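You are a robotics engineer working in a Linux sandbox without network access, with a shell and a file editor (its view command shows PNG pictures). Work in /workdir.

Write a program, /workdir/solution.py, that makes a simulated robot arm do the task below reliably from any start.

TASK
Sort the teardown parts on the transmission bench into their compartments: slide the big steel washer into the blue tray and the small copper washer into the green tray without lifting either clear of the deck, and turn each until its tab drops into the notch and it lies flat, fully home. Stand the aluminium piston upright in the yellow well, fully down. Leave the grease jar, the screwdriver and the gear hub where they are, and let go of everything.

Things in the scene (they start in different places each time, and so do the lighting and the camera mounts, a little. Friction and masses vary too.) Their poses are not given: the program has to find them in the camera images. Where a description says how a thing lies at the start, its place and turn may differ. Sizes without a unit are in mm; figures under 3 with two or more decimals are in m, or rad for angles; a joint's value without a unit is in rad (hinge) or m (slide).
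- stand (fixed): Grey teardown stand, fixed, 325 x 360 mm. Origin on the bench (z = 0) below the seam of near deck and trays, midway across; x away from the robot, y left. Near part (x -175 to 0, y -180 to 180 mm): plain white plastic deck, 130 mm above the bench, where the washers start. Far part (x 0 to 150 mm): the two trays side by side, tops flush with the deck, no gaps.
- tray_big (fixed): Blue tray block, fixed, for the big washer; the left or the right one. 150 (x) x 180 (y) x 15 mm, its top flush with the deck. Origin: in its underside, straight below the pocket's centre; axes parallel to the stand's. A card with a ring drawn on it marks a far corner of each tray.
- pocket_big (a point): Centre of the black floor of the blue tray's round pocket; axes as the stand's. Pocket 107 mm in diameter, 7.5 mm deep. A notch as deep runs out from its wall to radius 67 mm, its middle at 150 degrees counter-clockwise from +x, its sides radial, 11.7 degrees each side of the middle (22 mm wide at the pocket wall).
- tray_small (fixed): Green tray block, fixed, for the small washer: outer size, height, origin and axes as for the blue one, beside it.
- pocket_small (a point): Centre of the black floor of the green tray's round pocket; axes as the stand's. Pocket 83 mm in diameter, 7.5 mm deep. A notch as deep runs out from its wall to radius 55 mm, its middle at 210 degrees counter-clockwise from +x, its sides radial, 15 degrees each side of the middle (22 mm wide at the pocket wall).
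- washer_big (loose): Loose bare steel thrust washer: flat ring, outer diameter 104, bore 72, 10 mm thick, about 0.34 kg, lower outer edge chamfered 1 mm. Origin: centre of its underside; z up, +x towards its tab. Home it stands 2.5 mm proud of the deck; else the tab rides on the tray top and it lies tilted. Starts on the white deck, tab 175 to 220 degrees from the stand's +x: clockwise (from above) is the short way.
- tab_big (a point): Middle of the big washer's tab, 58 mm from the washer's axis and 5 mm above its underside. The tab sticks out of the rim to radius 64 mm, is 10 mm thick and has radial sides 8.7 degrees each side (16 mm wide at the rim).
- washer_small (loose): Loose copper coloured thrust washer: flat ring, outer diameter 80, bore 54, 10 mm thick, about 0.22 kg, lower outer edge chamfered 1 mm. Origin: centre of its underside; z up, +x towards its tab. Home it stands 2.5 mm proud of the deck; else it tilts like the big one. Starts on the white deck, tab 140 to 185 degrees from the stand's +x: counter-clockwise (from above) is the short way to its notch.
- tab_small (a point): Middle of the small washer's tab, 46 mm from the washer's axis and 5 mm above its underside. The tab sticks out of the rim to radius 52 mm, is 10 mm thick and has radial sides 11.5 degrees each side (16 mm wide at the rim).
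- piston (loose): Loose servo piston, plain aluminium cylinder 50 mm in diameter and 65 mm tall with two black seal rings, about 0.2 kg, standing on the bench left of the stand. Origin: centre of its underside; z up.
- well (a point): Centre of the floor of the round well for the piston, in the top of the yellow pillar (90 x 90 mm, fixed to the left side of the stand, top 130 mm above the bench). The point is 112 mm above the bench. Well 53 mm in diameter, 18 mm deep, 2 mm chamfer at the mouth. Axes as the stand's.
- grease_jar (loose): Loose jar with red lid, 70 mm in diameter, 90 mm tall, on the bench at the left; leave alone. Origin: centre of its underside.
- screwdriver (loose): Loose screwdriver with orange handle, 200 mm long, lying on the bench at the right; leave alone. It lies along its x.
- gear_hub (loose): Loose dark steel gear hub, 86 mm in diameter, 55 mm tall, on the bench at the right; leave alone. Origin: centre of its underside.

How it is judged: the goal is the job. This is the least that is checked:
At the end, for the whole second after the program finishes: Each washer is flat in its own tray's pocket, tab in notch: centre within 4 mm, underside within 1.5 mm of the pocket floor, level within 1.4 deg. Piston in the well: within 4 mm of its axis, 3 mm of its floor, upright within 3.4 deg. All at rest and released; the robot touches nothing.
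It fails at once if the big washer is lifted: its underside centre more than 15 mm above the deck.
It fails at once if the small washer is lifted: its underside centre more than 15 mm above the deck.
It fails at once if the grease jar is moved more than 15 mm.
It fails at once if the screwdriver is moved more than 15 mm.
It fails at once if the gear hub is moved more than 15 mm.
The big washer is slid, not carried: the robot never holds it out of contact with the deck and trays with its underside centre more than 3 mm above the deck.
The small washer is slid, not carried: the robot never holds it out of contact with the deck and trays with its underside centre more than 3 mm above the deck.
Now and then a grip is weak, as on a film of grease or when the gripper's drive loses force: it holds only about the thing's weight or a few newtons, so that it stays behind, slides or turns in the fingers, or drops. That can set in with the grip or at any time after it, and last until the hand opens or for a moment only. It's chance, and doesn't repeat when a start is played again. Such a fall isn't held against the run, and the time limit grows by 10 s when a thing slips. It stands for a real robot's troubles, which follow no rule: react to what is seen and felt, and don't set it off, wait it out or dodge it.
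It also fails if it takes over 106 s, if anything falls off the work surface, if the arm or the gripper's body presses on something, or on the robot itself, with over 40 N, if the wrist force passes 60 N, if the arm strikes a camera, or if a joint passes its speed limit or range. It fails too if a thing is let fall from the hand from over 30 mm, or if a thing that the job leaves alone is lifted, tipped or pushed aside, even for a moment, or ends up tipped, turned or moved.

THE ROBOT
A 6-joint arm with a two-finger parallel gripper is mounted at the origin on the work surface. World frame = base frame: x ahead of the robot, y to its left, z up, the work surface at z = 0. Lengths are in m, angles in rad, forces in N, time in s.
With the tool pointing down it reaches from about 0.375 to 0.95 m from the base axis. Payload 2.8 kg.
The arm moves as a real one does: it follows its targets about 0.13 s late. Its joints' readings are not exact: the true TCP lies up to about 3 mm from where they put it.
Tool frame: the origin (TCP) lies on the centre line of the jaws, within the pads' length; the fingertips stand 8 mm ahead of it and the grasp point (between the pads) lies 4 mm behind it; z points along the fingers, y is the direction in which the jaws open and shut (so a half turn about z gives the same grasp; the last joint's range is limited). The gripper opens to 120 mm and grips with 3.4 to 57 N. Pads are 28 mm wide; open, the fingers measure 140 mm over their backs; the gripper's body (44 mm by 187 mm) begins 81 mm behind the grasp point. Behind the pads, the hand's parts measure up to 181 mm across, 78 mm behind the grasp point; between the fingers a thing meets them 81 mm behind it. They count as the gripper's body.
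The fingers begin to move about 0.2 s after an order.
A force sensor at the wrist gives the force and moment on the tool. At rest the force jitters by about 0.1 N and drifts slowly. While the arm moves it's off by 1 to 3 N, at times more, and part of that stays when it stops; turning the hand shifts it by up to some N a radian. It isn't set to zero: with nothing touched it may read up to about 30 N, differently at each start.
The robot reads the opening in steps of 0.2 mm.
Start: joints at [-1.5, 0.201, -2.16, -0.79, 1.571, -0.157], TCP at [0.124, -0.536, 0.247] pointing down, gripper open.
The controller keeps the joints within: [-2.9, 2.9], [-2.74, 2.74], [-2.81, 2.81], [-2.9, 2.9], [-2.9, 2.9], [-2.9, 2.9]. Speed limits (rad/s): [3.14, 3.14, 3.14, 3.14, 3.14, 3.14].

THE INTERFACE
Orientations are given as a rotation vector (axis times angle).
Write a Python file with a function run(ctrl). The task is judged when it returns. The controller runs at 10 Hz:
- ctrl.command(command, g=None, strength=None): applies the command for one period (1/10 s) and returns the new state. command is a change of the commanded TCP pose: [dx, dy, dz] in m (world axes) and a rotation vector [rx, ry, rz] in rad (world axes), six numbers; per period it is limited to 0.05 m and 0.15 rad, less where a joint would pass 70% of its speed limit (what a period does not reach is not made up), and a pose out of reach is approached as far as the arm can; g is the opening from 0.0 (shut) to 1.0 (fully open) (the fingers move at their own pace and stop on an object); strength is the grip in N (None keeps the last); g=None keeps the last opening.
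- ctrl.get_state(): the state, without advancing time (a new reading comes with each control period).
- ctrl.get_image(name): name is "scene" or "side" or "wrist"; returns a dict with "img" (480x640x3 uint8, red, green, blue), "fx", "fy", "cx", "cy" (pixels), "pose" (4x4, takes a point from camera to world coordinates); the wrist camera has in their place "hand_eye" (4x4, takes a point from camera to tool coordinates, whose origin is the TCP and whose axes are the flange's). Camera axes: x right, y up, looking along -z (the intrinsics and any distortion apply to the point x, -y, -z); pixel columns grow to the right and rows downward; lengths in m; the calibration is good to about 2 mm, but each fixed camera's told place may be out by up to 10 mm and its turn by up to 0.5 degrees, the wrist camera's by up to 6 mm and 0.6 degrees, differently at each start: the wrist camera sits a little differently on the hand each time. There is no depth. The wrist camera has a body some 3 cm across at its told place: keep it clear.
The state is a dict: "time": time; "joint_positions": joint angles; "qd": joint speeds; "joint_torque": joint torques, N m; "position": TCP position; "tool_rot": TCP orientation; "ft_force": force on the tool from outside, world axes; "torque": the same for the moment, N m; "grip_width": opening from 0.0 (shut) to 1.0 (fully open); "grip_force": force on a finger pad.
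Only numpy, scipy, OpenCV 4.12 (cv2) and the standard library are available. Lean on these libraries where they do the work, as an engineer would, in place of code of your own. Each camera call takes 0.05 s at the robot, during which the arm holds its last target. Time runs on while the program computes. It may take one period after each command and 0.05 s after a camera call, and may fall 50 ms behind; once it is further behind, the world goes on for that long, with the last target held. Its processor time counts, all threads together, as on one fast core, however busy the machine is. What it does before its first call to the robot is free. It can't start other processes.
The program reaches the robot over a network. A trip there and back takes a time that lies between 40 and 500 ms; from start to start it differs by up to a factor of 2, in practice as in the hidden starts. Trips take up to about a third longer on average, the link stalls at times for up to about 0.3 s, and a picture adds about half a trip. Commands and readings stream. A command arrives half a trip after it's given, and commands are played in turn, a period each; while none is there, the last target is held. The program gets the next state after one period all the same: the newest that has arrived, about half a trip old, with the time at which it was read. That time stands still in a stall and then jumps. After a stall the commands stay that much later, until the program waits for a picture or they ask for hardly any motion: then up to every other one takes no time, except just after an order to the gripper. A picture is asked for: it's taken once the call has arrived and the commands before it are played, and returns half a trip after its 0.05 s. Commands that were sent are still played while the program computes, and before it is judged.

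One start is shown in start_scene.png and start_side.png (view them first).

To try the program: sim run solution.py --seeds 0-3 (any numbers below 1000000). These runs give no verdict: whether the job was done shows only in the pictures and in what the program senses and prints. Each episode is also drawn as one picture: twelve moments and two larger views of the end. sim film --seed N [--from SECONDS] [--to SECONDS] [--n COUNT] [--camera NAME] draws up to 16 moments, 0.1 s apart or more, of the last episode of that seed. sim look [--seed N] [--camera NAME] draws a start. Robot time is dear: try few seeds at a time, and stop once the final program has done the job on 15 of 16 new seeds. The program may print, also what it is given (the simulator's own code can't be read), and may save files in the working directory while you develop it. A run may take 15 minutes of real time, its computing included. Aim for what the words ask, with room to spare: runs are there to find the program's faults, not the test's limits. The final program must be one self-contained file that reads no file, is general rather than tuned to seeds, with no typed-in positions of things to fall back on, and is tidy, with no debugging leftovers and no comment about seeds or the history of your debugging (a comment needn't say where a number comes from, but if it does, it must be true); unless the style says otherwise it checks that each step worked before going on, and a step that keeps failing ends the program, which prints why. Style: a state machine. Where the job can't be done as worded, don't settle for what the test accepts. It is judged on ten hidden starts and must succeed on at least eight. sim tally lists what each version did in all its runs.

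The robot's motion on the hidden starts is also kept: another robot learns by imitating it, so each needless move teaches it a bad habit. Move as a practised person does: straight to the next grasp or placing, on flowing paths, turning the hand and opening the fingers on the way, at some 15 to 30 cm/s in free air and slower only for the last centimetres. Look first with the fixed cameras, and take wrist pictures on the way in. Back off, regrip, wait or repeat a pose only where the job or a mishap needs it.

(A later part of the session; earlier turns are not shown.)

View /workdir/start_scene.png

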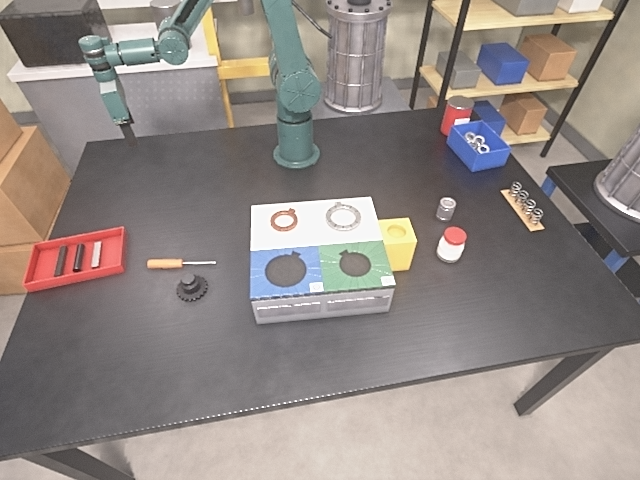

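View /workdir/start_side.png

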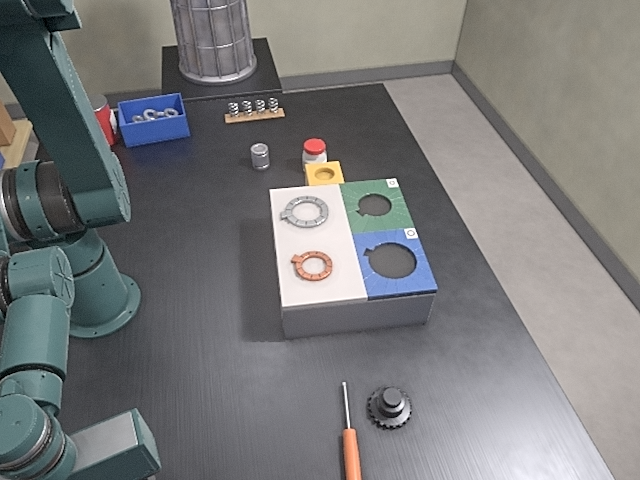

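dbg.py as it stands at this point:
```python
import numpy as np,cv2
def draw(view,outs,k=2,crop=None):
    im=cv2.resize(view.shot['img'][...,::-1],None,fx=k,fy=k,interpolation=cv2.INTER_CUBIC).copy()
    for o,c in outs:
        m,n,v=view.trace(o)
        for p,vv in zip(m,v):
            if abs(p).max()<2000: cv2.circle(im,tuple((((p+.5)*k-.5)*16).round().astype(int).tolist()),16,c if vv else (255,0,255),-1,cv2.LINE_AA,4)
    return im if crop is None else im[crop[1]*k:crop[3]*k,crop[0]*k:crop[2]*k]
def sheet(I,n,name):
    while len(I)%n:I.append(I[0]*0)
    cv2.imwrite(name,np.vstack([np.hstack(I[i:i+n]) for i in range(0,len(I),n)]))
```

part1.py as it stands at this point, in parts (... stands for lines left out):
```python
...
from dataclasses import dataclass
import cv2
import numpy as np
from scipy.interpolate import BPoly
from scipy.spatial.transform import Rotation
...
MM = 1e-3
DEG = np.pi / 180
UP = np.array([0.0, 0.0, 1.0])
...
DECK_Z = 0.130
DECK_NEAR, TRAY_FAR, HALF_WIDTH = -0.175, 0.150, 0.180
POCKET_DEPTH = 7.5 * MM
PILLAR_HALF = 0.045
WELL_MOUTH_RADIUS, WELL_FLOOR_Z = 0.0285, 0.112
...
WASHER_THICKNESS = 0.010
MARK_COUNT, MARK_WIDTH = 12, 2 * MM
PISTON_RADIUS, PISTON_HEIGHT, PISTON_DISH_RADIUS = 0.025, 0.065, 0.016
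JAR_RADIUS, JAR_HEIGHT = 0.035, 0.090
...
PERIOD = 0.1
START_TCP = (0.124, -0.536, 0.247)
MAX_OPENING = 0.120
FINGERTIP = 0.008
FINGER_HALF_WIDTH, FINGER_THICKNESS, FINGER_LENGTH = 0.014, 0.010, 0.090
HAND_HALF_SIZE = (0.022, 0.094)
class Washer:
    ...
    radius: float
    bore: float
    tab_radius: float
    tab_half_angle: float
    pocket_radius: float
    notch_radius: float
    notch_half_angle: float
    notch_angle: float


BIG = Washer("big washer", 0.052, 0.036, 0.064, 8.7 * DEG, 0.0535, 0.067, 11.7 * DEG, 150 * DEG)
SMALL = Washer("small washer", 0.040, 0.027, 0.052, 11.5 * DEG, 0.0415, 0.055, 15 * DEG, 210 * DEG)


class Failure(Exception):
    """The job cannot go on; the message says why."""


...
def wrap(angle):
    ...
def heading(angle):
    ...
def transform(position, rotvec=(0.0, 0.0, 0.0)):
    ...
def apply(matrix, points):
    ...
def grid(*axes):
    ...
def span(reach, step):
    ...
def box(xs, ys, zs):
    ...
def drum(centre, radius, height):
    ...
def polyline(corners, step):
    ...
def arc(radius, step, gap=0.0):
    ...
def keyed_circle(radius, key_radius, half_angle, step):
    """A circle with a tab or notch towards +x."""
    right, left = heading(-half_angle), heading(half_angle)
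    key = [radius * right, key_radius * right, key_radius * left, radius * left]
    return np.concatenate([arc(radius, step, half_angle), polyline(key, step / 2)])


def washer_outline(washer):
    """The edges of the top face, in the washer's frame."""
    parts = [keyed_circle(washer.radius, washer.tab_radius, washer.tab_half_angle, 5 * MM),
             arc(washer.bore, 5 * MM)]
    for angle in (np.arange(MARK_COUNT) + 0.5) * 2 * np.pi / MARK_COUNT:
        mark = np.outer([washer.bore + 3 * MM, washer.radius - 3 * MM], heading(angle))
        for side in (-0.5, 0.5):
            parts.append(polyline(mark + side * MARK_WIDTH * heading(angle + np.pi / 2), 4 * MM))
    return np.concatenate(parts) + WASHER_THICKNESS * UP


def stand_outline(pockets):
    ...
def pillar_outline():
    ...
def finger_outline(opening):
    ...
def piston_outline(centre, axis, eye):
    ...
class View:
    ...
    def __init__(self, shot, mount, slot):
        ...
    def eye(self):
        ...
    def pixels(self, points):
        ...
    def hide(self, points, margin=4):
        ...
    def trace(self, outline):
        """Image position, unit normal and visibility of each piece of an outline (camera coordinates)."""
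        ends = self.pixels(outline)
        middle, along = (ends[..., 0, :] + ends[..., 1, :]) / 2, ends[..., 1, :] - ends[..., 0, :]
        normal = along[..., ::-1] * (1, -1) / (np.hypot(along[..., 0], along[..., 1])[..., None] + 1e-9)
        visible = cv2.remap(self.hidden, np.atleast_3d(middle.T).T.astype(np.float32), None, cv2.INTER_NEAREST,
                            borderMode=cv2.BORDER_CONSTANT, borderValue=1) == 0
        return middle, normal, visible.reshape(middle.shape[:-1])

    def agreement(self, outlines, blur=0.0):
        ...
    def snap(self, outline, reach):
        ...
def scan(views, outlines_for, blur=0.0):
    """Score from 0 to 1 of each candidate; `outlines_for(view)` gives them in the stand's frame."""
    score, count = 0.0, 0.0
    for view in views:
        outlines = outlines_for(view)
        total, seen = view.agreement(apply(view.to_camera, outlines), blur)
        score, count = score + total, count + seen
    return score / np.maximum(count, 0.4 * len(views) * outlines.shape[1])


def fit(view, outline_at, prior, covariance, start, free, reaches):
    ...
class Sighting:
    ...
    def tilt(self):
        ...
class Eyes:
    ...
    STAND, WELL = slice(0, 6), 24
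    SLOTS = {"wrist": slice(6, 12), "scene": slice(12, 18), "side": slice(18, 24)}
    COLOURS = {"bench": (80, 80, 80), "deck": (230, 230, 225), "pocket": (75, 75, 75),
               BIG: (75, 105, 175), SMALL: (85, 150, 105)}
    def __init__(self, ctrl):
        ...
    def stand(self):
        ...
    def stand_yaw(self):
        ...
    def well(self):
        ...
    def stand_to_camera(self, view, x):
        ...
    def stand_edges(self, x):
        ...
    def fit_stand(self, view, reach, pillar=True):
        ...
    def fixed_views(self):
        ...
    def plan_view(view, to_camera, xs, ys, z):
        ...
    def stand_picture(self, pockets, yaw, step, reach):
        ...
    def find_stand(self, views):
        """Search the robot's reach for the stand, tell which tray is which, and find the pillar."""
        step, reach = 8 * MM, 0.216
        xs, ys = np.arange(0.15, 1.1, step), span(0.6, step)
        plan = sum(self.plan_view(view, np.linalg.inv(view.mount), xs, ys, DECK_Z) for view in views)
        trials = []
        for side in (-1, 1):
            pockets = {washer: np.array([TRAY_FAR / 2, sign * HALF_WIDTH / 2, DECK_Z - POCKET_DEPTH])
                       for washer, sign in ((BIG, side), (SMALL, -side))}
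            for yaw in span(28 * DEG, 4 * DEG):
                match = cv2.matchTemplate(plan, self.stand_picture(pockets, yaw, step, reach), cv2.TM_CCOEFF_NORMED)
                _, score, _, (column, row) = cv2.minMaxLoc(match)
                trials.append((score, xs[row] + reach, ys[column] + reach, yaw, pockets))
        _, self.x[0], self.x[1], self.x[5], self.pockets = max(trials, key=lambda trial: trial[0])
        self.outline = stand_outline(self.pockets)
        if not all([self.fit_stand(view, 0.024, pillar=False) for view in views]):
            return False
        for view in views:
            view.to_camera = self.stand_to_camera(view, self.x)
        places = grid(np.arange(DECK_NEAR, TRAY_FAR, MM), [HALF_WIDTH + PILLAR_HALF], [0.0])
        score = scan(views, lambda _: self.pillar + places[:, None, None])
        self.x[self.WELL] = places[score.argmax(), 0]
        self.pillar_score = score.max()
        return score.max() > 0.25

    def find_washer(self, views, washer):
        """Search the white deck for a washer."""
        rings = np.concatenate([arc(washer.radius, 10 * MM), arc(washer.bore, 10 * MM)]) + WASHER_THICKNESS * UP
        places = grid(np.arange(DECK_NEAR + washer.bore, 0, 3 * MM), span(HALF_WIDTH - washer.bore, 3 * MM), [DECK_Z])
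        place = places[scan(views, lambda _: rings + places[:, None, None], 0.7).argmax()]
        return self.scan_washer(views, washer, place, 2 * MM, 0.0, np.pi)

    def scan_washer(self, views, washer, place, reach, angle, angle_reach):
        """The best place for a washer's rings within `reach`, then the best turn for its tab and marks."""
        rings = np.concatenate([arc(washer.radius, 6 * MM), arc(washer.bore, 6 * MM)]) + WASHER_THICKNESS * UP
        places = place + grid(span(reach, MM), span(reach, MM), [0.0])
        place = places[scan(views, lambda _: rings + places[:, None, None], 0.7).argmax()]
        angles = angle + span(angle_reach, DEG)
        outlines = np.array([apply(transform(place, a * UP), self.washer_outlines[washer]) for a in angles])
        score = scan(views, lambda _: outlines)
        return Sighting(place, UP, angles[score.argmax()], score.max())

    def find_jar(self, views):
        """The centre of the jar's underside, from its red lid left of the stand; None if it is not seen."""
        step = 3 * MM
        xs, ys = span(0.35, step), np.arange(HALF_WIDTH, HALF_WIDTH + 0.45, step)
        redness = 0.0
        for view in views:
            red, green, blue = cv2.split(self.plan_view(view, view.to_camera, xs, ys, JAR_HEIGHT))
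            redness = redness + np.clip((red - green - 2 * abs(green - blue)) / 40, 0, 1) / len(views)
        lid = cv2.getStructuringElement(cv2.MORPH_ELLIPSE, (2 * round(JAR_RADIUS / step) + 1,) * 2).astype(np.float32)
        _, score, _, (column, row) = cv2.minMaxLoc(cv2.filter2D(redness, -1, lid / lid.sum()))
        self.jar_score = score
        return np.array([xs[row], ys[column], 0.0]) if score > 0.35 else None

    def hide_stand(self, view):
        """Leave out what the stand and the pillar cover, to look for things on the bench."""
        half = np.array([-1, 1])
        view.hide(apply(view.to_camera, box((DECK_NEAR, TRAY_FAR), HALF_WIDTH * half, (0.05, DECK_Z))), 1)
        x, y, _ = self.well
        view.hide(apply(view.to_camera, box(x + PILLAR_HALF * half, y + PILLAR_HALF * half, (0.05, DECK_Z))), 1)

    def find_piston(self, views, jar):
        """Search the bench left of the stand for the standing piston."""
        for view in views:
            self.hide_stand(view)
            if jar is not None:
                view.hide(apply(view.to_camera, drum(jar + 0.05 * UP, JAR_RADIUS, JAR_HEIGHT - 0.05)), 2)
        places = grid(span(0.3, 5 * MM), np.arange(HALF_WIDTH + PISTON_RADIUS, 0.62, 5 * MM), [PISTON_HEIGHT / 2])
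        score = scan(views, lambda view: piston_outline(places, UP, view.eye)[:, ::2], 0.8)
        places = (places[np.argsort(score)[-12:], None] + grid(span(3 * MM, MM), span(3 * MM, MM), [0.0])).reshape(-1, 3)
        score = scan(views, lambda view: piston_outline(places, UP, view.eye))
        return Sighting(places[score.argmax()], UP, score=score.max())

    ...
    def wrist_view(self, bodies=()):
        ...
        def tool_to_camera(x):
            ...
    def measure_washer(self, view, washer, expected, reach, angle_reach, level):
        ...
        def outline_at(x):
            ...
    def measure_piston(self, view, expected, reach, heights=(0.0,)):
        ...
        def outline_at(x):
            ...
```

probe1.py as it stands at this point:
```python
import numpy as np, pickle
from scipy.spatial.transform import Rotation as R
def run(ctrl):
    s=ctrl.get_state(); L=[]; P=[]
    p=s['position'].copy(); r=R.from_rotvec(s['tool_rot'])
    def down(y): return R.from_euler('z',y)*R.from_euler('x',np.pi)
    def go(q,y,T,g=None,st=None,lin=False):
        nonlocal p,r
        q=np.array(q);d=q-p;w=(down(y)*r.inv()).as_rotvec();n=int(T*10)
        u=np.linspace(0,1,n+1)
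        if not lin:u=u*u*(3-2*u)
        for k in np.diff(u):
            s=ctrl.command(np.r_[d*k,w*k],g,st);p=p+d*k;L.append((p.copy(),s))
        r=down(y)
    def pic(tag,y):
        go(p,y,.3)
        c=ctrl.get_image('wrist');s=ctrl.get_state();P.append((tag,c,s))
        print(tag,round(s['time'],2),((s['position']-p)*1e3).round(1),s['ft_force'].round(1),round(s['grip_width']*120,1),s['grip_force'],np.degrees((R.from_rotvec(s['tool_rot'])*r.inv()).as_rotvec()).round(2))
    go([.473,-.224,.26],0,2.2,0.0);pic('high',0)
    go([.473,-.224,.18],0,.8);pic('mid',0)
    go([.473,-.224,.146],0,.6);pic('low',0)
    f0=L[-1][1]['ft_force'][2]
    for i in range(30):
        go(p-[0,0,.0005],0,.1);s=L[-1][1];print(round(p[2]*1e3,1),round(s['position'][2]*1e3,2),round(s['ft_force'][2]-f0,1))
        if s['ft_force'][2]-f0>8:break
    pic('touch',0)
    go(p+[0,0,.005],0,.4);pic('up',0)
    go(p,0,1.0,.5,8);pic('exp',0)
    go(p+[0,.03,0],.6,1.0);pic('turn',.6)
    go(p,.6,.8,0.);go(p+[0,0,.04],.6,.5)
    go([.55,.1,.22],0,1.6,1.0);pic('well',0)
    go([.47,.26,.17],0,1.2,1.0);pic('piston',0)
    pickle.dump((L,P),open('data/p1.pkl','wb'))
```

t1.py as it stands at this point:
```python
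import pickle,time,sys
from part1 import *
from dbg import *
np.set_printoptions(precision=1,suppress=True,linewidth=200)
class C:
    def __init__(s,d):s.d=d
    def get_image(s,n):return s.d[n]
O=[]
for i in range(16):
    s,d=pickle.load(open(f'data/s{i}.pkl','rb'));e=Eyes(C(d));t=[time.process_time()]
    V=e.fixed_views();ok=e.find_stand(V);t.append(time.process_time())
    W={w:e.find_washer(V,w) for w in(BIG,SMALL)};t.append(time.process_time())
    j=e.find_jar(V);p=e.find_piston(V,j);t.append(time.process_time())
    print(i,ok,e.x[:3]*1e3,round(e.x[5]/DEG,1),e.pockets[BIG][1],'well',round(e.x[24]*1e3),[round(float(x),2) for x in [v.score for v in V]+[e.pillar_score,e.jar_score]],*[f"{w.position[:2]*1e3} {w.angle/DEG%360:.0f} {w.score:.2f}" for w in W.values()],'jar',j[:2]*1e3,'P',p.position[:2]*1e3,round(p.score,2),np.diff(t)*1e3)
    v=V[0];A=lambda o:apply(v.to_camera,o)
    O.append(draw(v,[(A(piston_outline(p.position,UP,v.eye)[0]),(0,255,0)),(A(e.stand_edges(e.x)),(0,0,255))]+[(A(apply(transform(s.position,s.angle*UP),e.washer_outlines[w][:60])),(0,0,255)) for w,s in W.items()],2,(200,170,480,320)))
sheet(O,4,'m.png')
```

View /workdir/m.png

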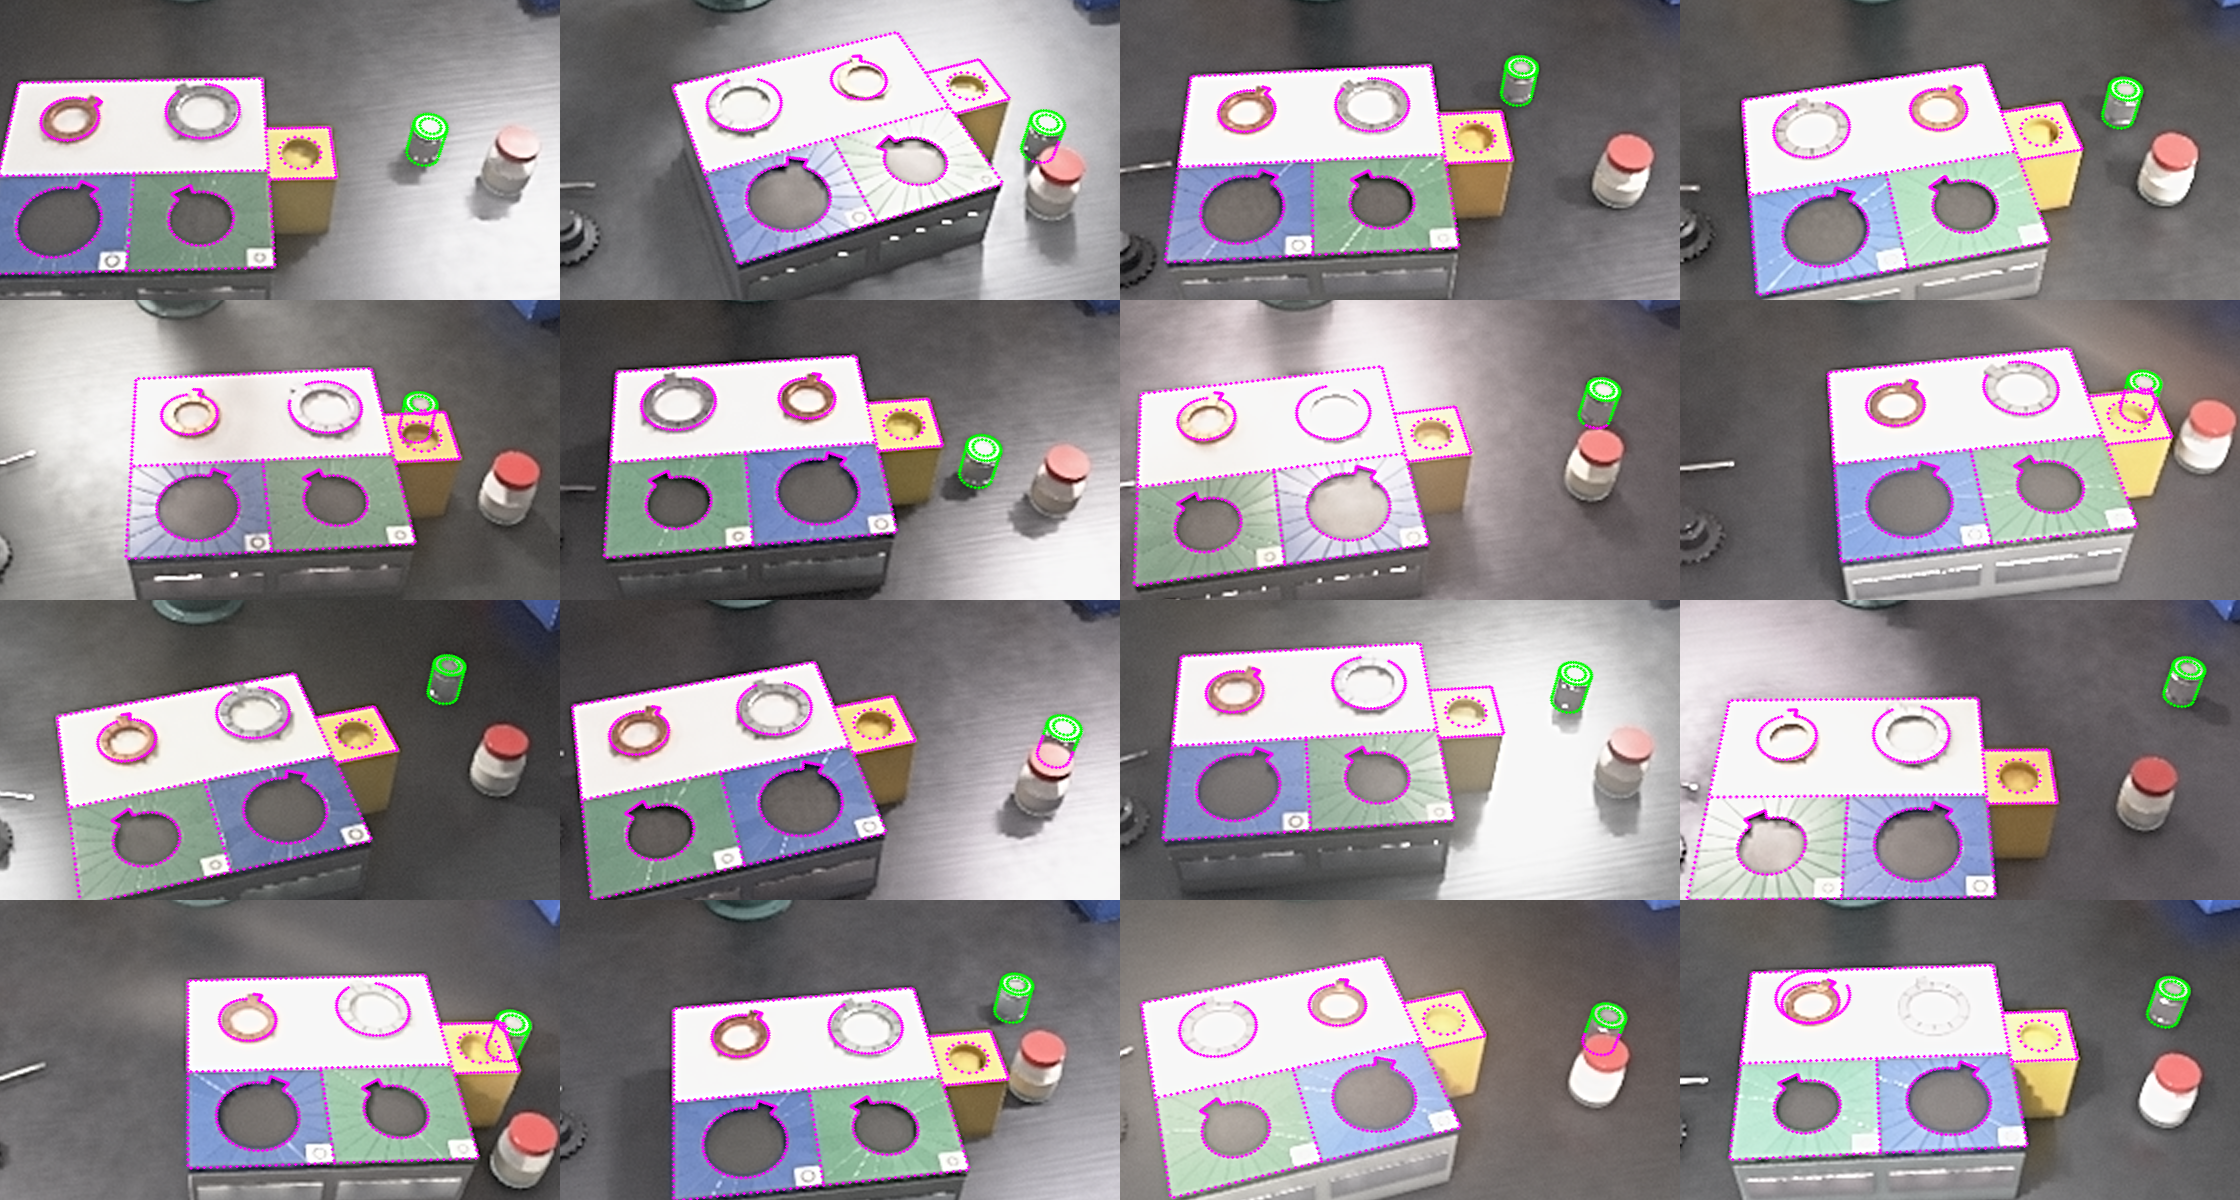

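```bash
cd /workdir; python3 - <<'E'
s=open('part1.py').read()
a=s.index('    def find_washer(self');b=s.index('    def scan_washer')
s=s[:a]+'''    def find_ring(self, views, xs, ys, z, radii, colourfulness):
        """Where a ring at height z best covers a colour, and the share of it that has the colour."""
        step = xs[1] - xs[0]
        amount = sum(np.clip(colourfulness(*cv2.split(self.plan_view(view, view.to_camera, xs, ys, z))), 0, 1)
                     for view in views) / len(views)
        axis = span(radii[1], step)
        distance = np.hypot(axis, axis[:, None])
        ring = ((distance >= radii[0]) & (distance <= radii[1])).astype(np.float32)
        share = cv2.filter2D(amount, -1, ring / ring.sum(), borderType=cv2.BORDER_CONSTANT)
        _, score, _, (column, row) = cv2.minMaxLoc(share)
        return np.array([xs[row], ys[column]]), score

    def find_washers(self, views):
        """Search the white deck: for the small washer by its colour, then for the big one by its edges."""
        small, _ = self.find_ring(views, np.arange(DECK_NEAR, 0, 2 * MM), span(HALF_WIDTH, 2 * MM),
                                  DECK_Z + WASHER_THICKNESS, (SMALL.bore, SMALL.radius),
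                                  lambda red, green, blue: (red - blue) / 60)
        places = grid(np.arange(DECK_NEAR + BIG.bore, -BIG.bore / 2, 4 * MM), span(HALF_WIDTH - BIG.bore, 4 * MM), [DECK_Z])
        places = places[np.linalg.norm(places[:, :2] - small, axis=1) > BIG.radius + SMALL.radius]
        rings = washer_rings(BIG, 12 * MM)
        big = places[scan(views, lambda _: rings + places[:, None, None], 0.7).argmax()]
        return {washer: self.scan_washer(views, washer, place, 3 * MM, np.mean(washer.start_angles),
                                         np.ptp(washer.start_angles) / 2)
                for washer, place in ((BIG, big), (SMALL, np.r_[small, DECK_Z]))}

'''+s[b:]
s=s.replace('''        rings = np.concatenate([arc(washer.radius, 6 * MM), arc(washer.bore, 6 * MM)]) + WASHER_THICKNESS * UP
''','''        rings = washer_rings(washer, 8 * MM)
''')
s=s.replace('''def washer_outline(''','''def washer_rings(washer, step):
    return np.concatenate([arc(washer.radius, step), arc(washer.bore, step)]) + WASHER_THICKNESS * UP


def washer_outline(''')
a=s.index('        step = 3 * MM\n        xs, ys = span(0.35');b=s.index('    def hide_stand')
s=s[:a]+'''        place, share = self.find_ring(views, span(0.35, 3 * MM), np.arange(HALF_WIDTH, 0.65, 3 * MM), JAR_HEIGHT,
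                                      (0, JAR_RADIUS), lambda red, green, blue: (red - green - 2 * abs(green - blue)) / 40)
        return np.r_[place, 0.0] if share > 0.35 else None

'''+s[b:]
s=s.replace("    notch_angle: float\n","    notch_angle: float\n    start_angles: tuple\n").replace("150 * DEG)","150 * DEG,\n             (175 * DEG, 220 * DEG))").replace("210 * DEG)","210 * DEG,\n               (140 * DEG, 185 * DEG))")
s=s.replace('''places = grid(span(0.3, 5 * MM), np.arange(HALF_WIDTH + PISTON_RADIUS, 0.62, 5 * MM), [PISTON_HEIGHT / 2])
        score = scan(views, lambda view: piston_outline(places, UP, view.eye)[:, ::2], 0.8)
        places = (places[np.argsort(score)[-12:], None] + grid(span(3 * MM, MM), span(3 * MM, MM), [0.0])).reshape(-1, 3)''','''places = grid(np.arange(-0.42, 0.25, 6 * MM), np.arange(HALF_WIDTH + PISTON_RADIUS, 0.65, 6 * MM), [PISTON_HEIGHT / 2])
        top = arc(PISTON_RADIUS, 13 * MM) + PISTON_HEIGHT / 2 * UP
        score = scan(views, lambda _: top + places[:, None, None], 0.8)
        places = (places[np.argsort(score)[-40:], None] + grid(span(2 * MM, 2 * MM), span(2 * MM, 2 * MM), [0.0])).reshape(-1, 3)''')
s=s.replace('''        total, seen = view.agreement(apply(view.to_camera, outlines), blur)''','''        total, seen = view.agreement(apply(view.to_camera, outlines).astype(np.float32), blur)''')
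s=s.replace("along[..., ::-1] * (1, -1) /","along[..., ::-1] * np.float32([1, -1]) /")
s=s.replace("np.arange(DECK_NEAR, TRAY_FAR, MM)","np.arange(DECK_NEAR, TRAY_FAR, 2 * MM)")
open('part1.py','w').write(s)
E
sed -i 's/W={w:e.find_washer(V,w) for w in(BIG,SMALL)}/W=e.find_washers(V)/; s/,e.jar_score//' t1.py;  OMP_NUM_THREADS=1 python3 t1.py
cat > t2.py <<'E'
import pickle,time,sys
from part1 import *
from dbg import *
np.set_printoptions(precision=2,suppress=True,linewidth=200)
class C:
    def __init__(s,d):s.d=d
    def get_image(s,n):return s.d[n]
    def get_state(s):return s.s
s,d=pickle.load(open(f'data/s0.pkl','rb'));c=C(d);e=Eyes(c)
V=e.fixed_views();ok=e.find_stand(V);W=e.find_washers(V);p=e.find_piston(V,None)
L,P=pickle.load(open('data/p1.pkl','rb'));O=[]
for tag,sh,st in P:
    d['wrist']=sh;c.s=st;t=time.process_time()
    v=e.wrist_view([drum(s.position,w.radius,.01) for w,s in W.items()])
    if tag in('well','piston'): m=e.measure_piston(v,p.position,.008)
    else: m=e.measure_washer(v,SMALL,W[SMALL],.005,40*DEG,False)
    print(tag,e.x[:3]*1e3,e.x[3:6]/DEG,'H',e.x[6:9]*1e3,e.x[9:12]/DEG,round(e.x[24]*1e3,2),round(v.score,2),'|',m.position*1e3,round(m.angle/DEG,1),round(m.tilt/DEG,2),round(m.score,2),round(time.process_time()-t,2))
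    A=lambda o:apply(v.to_camera,o);er=e.x[6:12];hid=v.hidden;v.hidden=hid*0
    O.append(draw(v,[(A(e.stand_edges(e.x)),(0,0,255)),(v.last,(0,255,0)),(apply(np.linalg.inv(sh['hand_eye']@transform(er[:3],er[3:])),finger_outline(st['grip_width']*.12)),(0,255,255))],2))
sheet([O[i] for i in(0,5,7,8)],2,'m.png')
E
OMP_NUM_THREADS=1 python3 t2.py
```

View /workdir/m.png

```text
0 True [ 589.1 -145.     0.2] -8.3 -0.09 well -31 [0.88, 0.9, 0.89] [-103.   92.] 212 0.41 [-92. -94.] 140 0.41 jar [-75. 546.] P [-132.  437.] 0.66 [236.5  53.4  82.8]
1 True [560.4  54.7  -0.1] 7.9 -0.09 well -31 [0.76, 0.87, 0.65] [-96. -94.] 176 0.41 [-87.  77.] 166 0.21 jar [120. 300.] P [ 26. 345.] 0.69 [194.5  37.4  59. ]
2 True [595.3 -74.8  -0.2] -6.8 -0.09 well -29 [0.88, 0.81, 0.84] [-91.  87.] 220 0.26 [-88. -92.] 152 0.34 jar [-21. 447.] P [-232.  339.] 0.71 [209.   44.2  72.1]
3 True [618.9 -60.   -0.1] 1.4 -0.09 well -29 [0.88, 0.75, 0.84] [-90. -88.] 188 0.47 [-90.  91.] 140 0.37 jar [ 12. 414.] P [-140.  409.] 0.71 [217.5  54.3  84.7]
4 True [578.6  42.1   0.2] -7.1 -0.09 well -31 [0.78, 0.88, 0.8] [-88.  97.] 216 0.37 [-85. -98.] 172 0.31 jar [  3. 363.] P [-160.  265.] 0.75 [224.6  51.5  76.2]
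5 True [569.6 -79.2   0.3] -3.5 0.09 well -29 [0.9, 0.89, 0.86] [-93. -88.] 194 0.45 [-84.  94.] 162 0.32 jar [ 30. 453.] P [-28. 353.] 0.62 [210.9  46.1  77.7]
6 True [ 582.  -106.3    0.2] -2.0 0.09 well -31 [0.74, 0.9, 0.76] [-84.  93.] 180 0.30 [-100.  -85.] 162 0.35 jar [  0. 471.] P [-134.  535.] 0.73 [201.3  47.1  83.4]
7 True [592.1  53.    0.2] -4.6 -0.09 well -27 [0.88, 0.89, 0.76] [-95.  88.] 214 0.38 [-87. -90.] 149 0.32 jar [-45. 363.] P [-152.  301.] 0.72 [219.5  48.7  80.8]
8 True [601.1 -71.8   0. ] 4.8 0.09 well -29 [0.84, 0.87, 0.83] [-100.   94.] 192 0.44 [-92. -90.] 178 0.35 jar [  3. 450.] P [-198.  459.] 0.76 [223.8  48.   78.9]
9 True [589.3 -95.   -0.1] 5.0 0.09 well -31 [0.9, 0.88, 0.88] [-88.  96.] 186 0.44 [-90. -94.] 147 0.41 jar [ 66. 456.] P [ -4. 527.] 0.66 [215.6  46.9  71.2]
10 True [564.3 -55.7   0.2] -6.0 -0.09 well -31 [0.87, 0.89, 0.67] [-89.  94.] 178 0.35 [-87. -97.] 149 0.29 jar [ 12. 459.] P [-156.  431.] 0.65 [208.6  46.8  74.1]
11 True [ 623.8 -105.1    0.3] -7.9 0.09 well -31 [0.8, 0.89, 0.87] [-99.  83.] 200 0.37 [-93. -87.] 183 0.28 jar [-63. 420.] P [-304.  537.] 0.7 [193.9  45.   77.9]
12 True [610.1  95.6  -0. ] -5.4 -0.09 well -29 [0.9, 0.82, 0.8] [-99.  86.] 202 0.39 [-84. -95.] 165 0.34 jar [ 87. 279.] P [-130.  321.] 0.75 [138.4  52.   80.8]
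13 True [625.8   3.2   0. ] -4.1 -0.09 well -29 [0.9, 0.79, 0.89] [-96.  93.] 196 0.41 [-100.  -85.] 150 0.34 jar [-69. 354.] P [-228.  371.] 0.66 [224.1  65.7 105.2]
14 True [606.9 -90.2   0. ] 6.6 0.09 well -29 [0.86, 0.9, 0.8] [-90. -83.] 182 0.42 [-88.  87.] 162 0.37 jar [ 60. 444.] P [-22. 503.] 0.74 [219.6  51.9  74.7]
15 True [578.8 -50.2  -0.1] -7.9 0.09 well -29 [0.89, 0.9, 0.77] [-85.  81.] 188 0.31 [-99. -90.] 150 0.36 jar [ 12. 420.] P [-178.  475.] 0.78 [199.7  55.4  82.3]
high [ 591.41 -141.35    0.64] [ 0.1   0.04 -8.42] H [-2.76  3.36 -1.43] [-0.03 -0.04  0.04] -31.0 0.91 | [-94.86 -93.57 126.41] 141.2 0.83 0.79 0.1
mid [ 591.11 -141.67    0.4 ] [ 0.15  0.04 -8.44] H [-2.8   3.4  -1.26] [-0.03 -0.08  0.03] -31.0 0.91 | [-95.45 -93.41 126.02] 140.9 1.95 0.75 0.09
low [ 591.51 -142.1     0.41] [ 0.16  0.04 -8.43] H [-2.82  3.35 -1.25] [-0.02 -0.07  0.03] -31.0 0.9 | [-94.5  -93.26 128.31] 140.9 1.85 0.72 0.09
touch [ 591.54 -142.05    0.4 ] [ 0.18  0.03 -8.43] H [-2.79  3.32 -1.26] [-0.01 -0.06  0.02] -31.0 0.9 | [-93.66 -93.74 128.22] 142.0 1.54 0.73 0.09
up [ 591.71 -142.5     0.56] [ 0.17  0.01 -8.41] H [-2.77  3.32 -1.25] [-0.02 -0.04  0.02] -31.0 0.88 | [-93.3  -93.17 129.62] 141.8 1.75 0.72 0.08
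exp [ 591.66 -142.1     0.53] [ 0.19 -0.02 -8.46] H [-2.72  3.27 -1.21] [-0.   -0.03 -0.01] -31.0 0.92 | [-94.11 -94.02 126.19] 142.3 0.4 0.76 0.07
turn [ 591.23 -141.79    0.32] [ 0.21 -0.06 -8.5 ] H [-2.72  3.27 -1.28] [-0.01 -0.04 -0.06] -31.0 0.93 | [-93.45 -94.49 127.97] 141.7 1.51 0.7 0.07
well [ 590.42 -140.62    0.38] [ 0.11 -0.13 -8.42] H [-2.96  3.07 -1.09] [ 0.06 -0.14 -0.09] -29.58 0.84 | [-129.57  434.83   32.49] 0.0 0.0 0.67 0.05
piston [ 589.46 -140.19    0.37] [ 0.03 -0.23 -8.41] H [-3.01  3.03 -1.05] [ 0.08 -0.17 -0.12] -29.67 0.66 | [-130.01  434.42   32.47] 0.0 0.0 0.71 0.06
```

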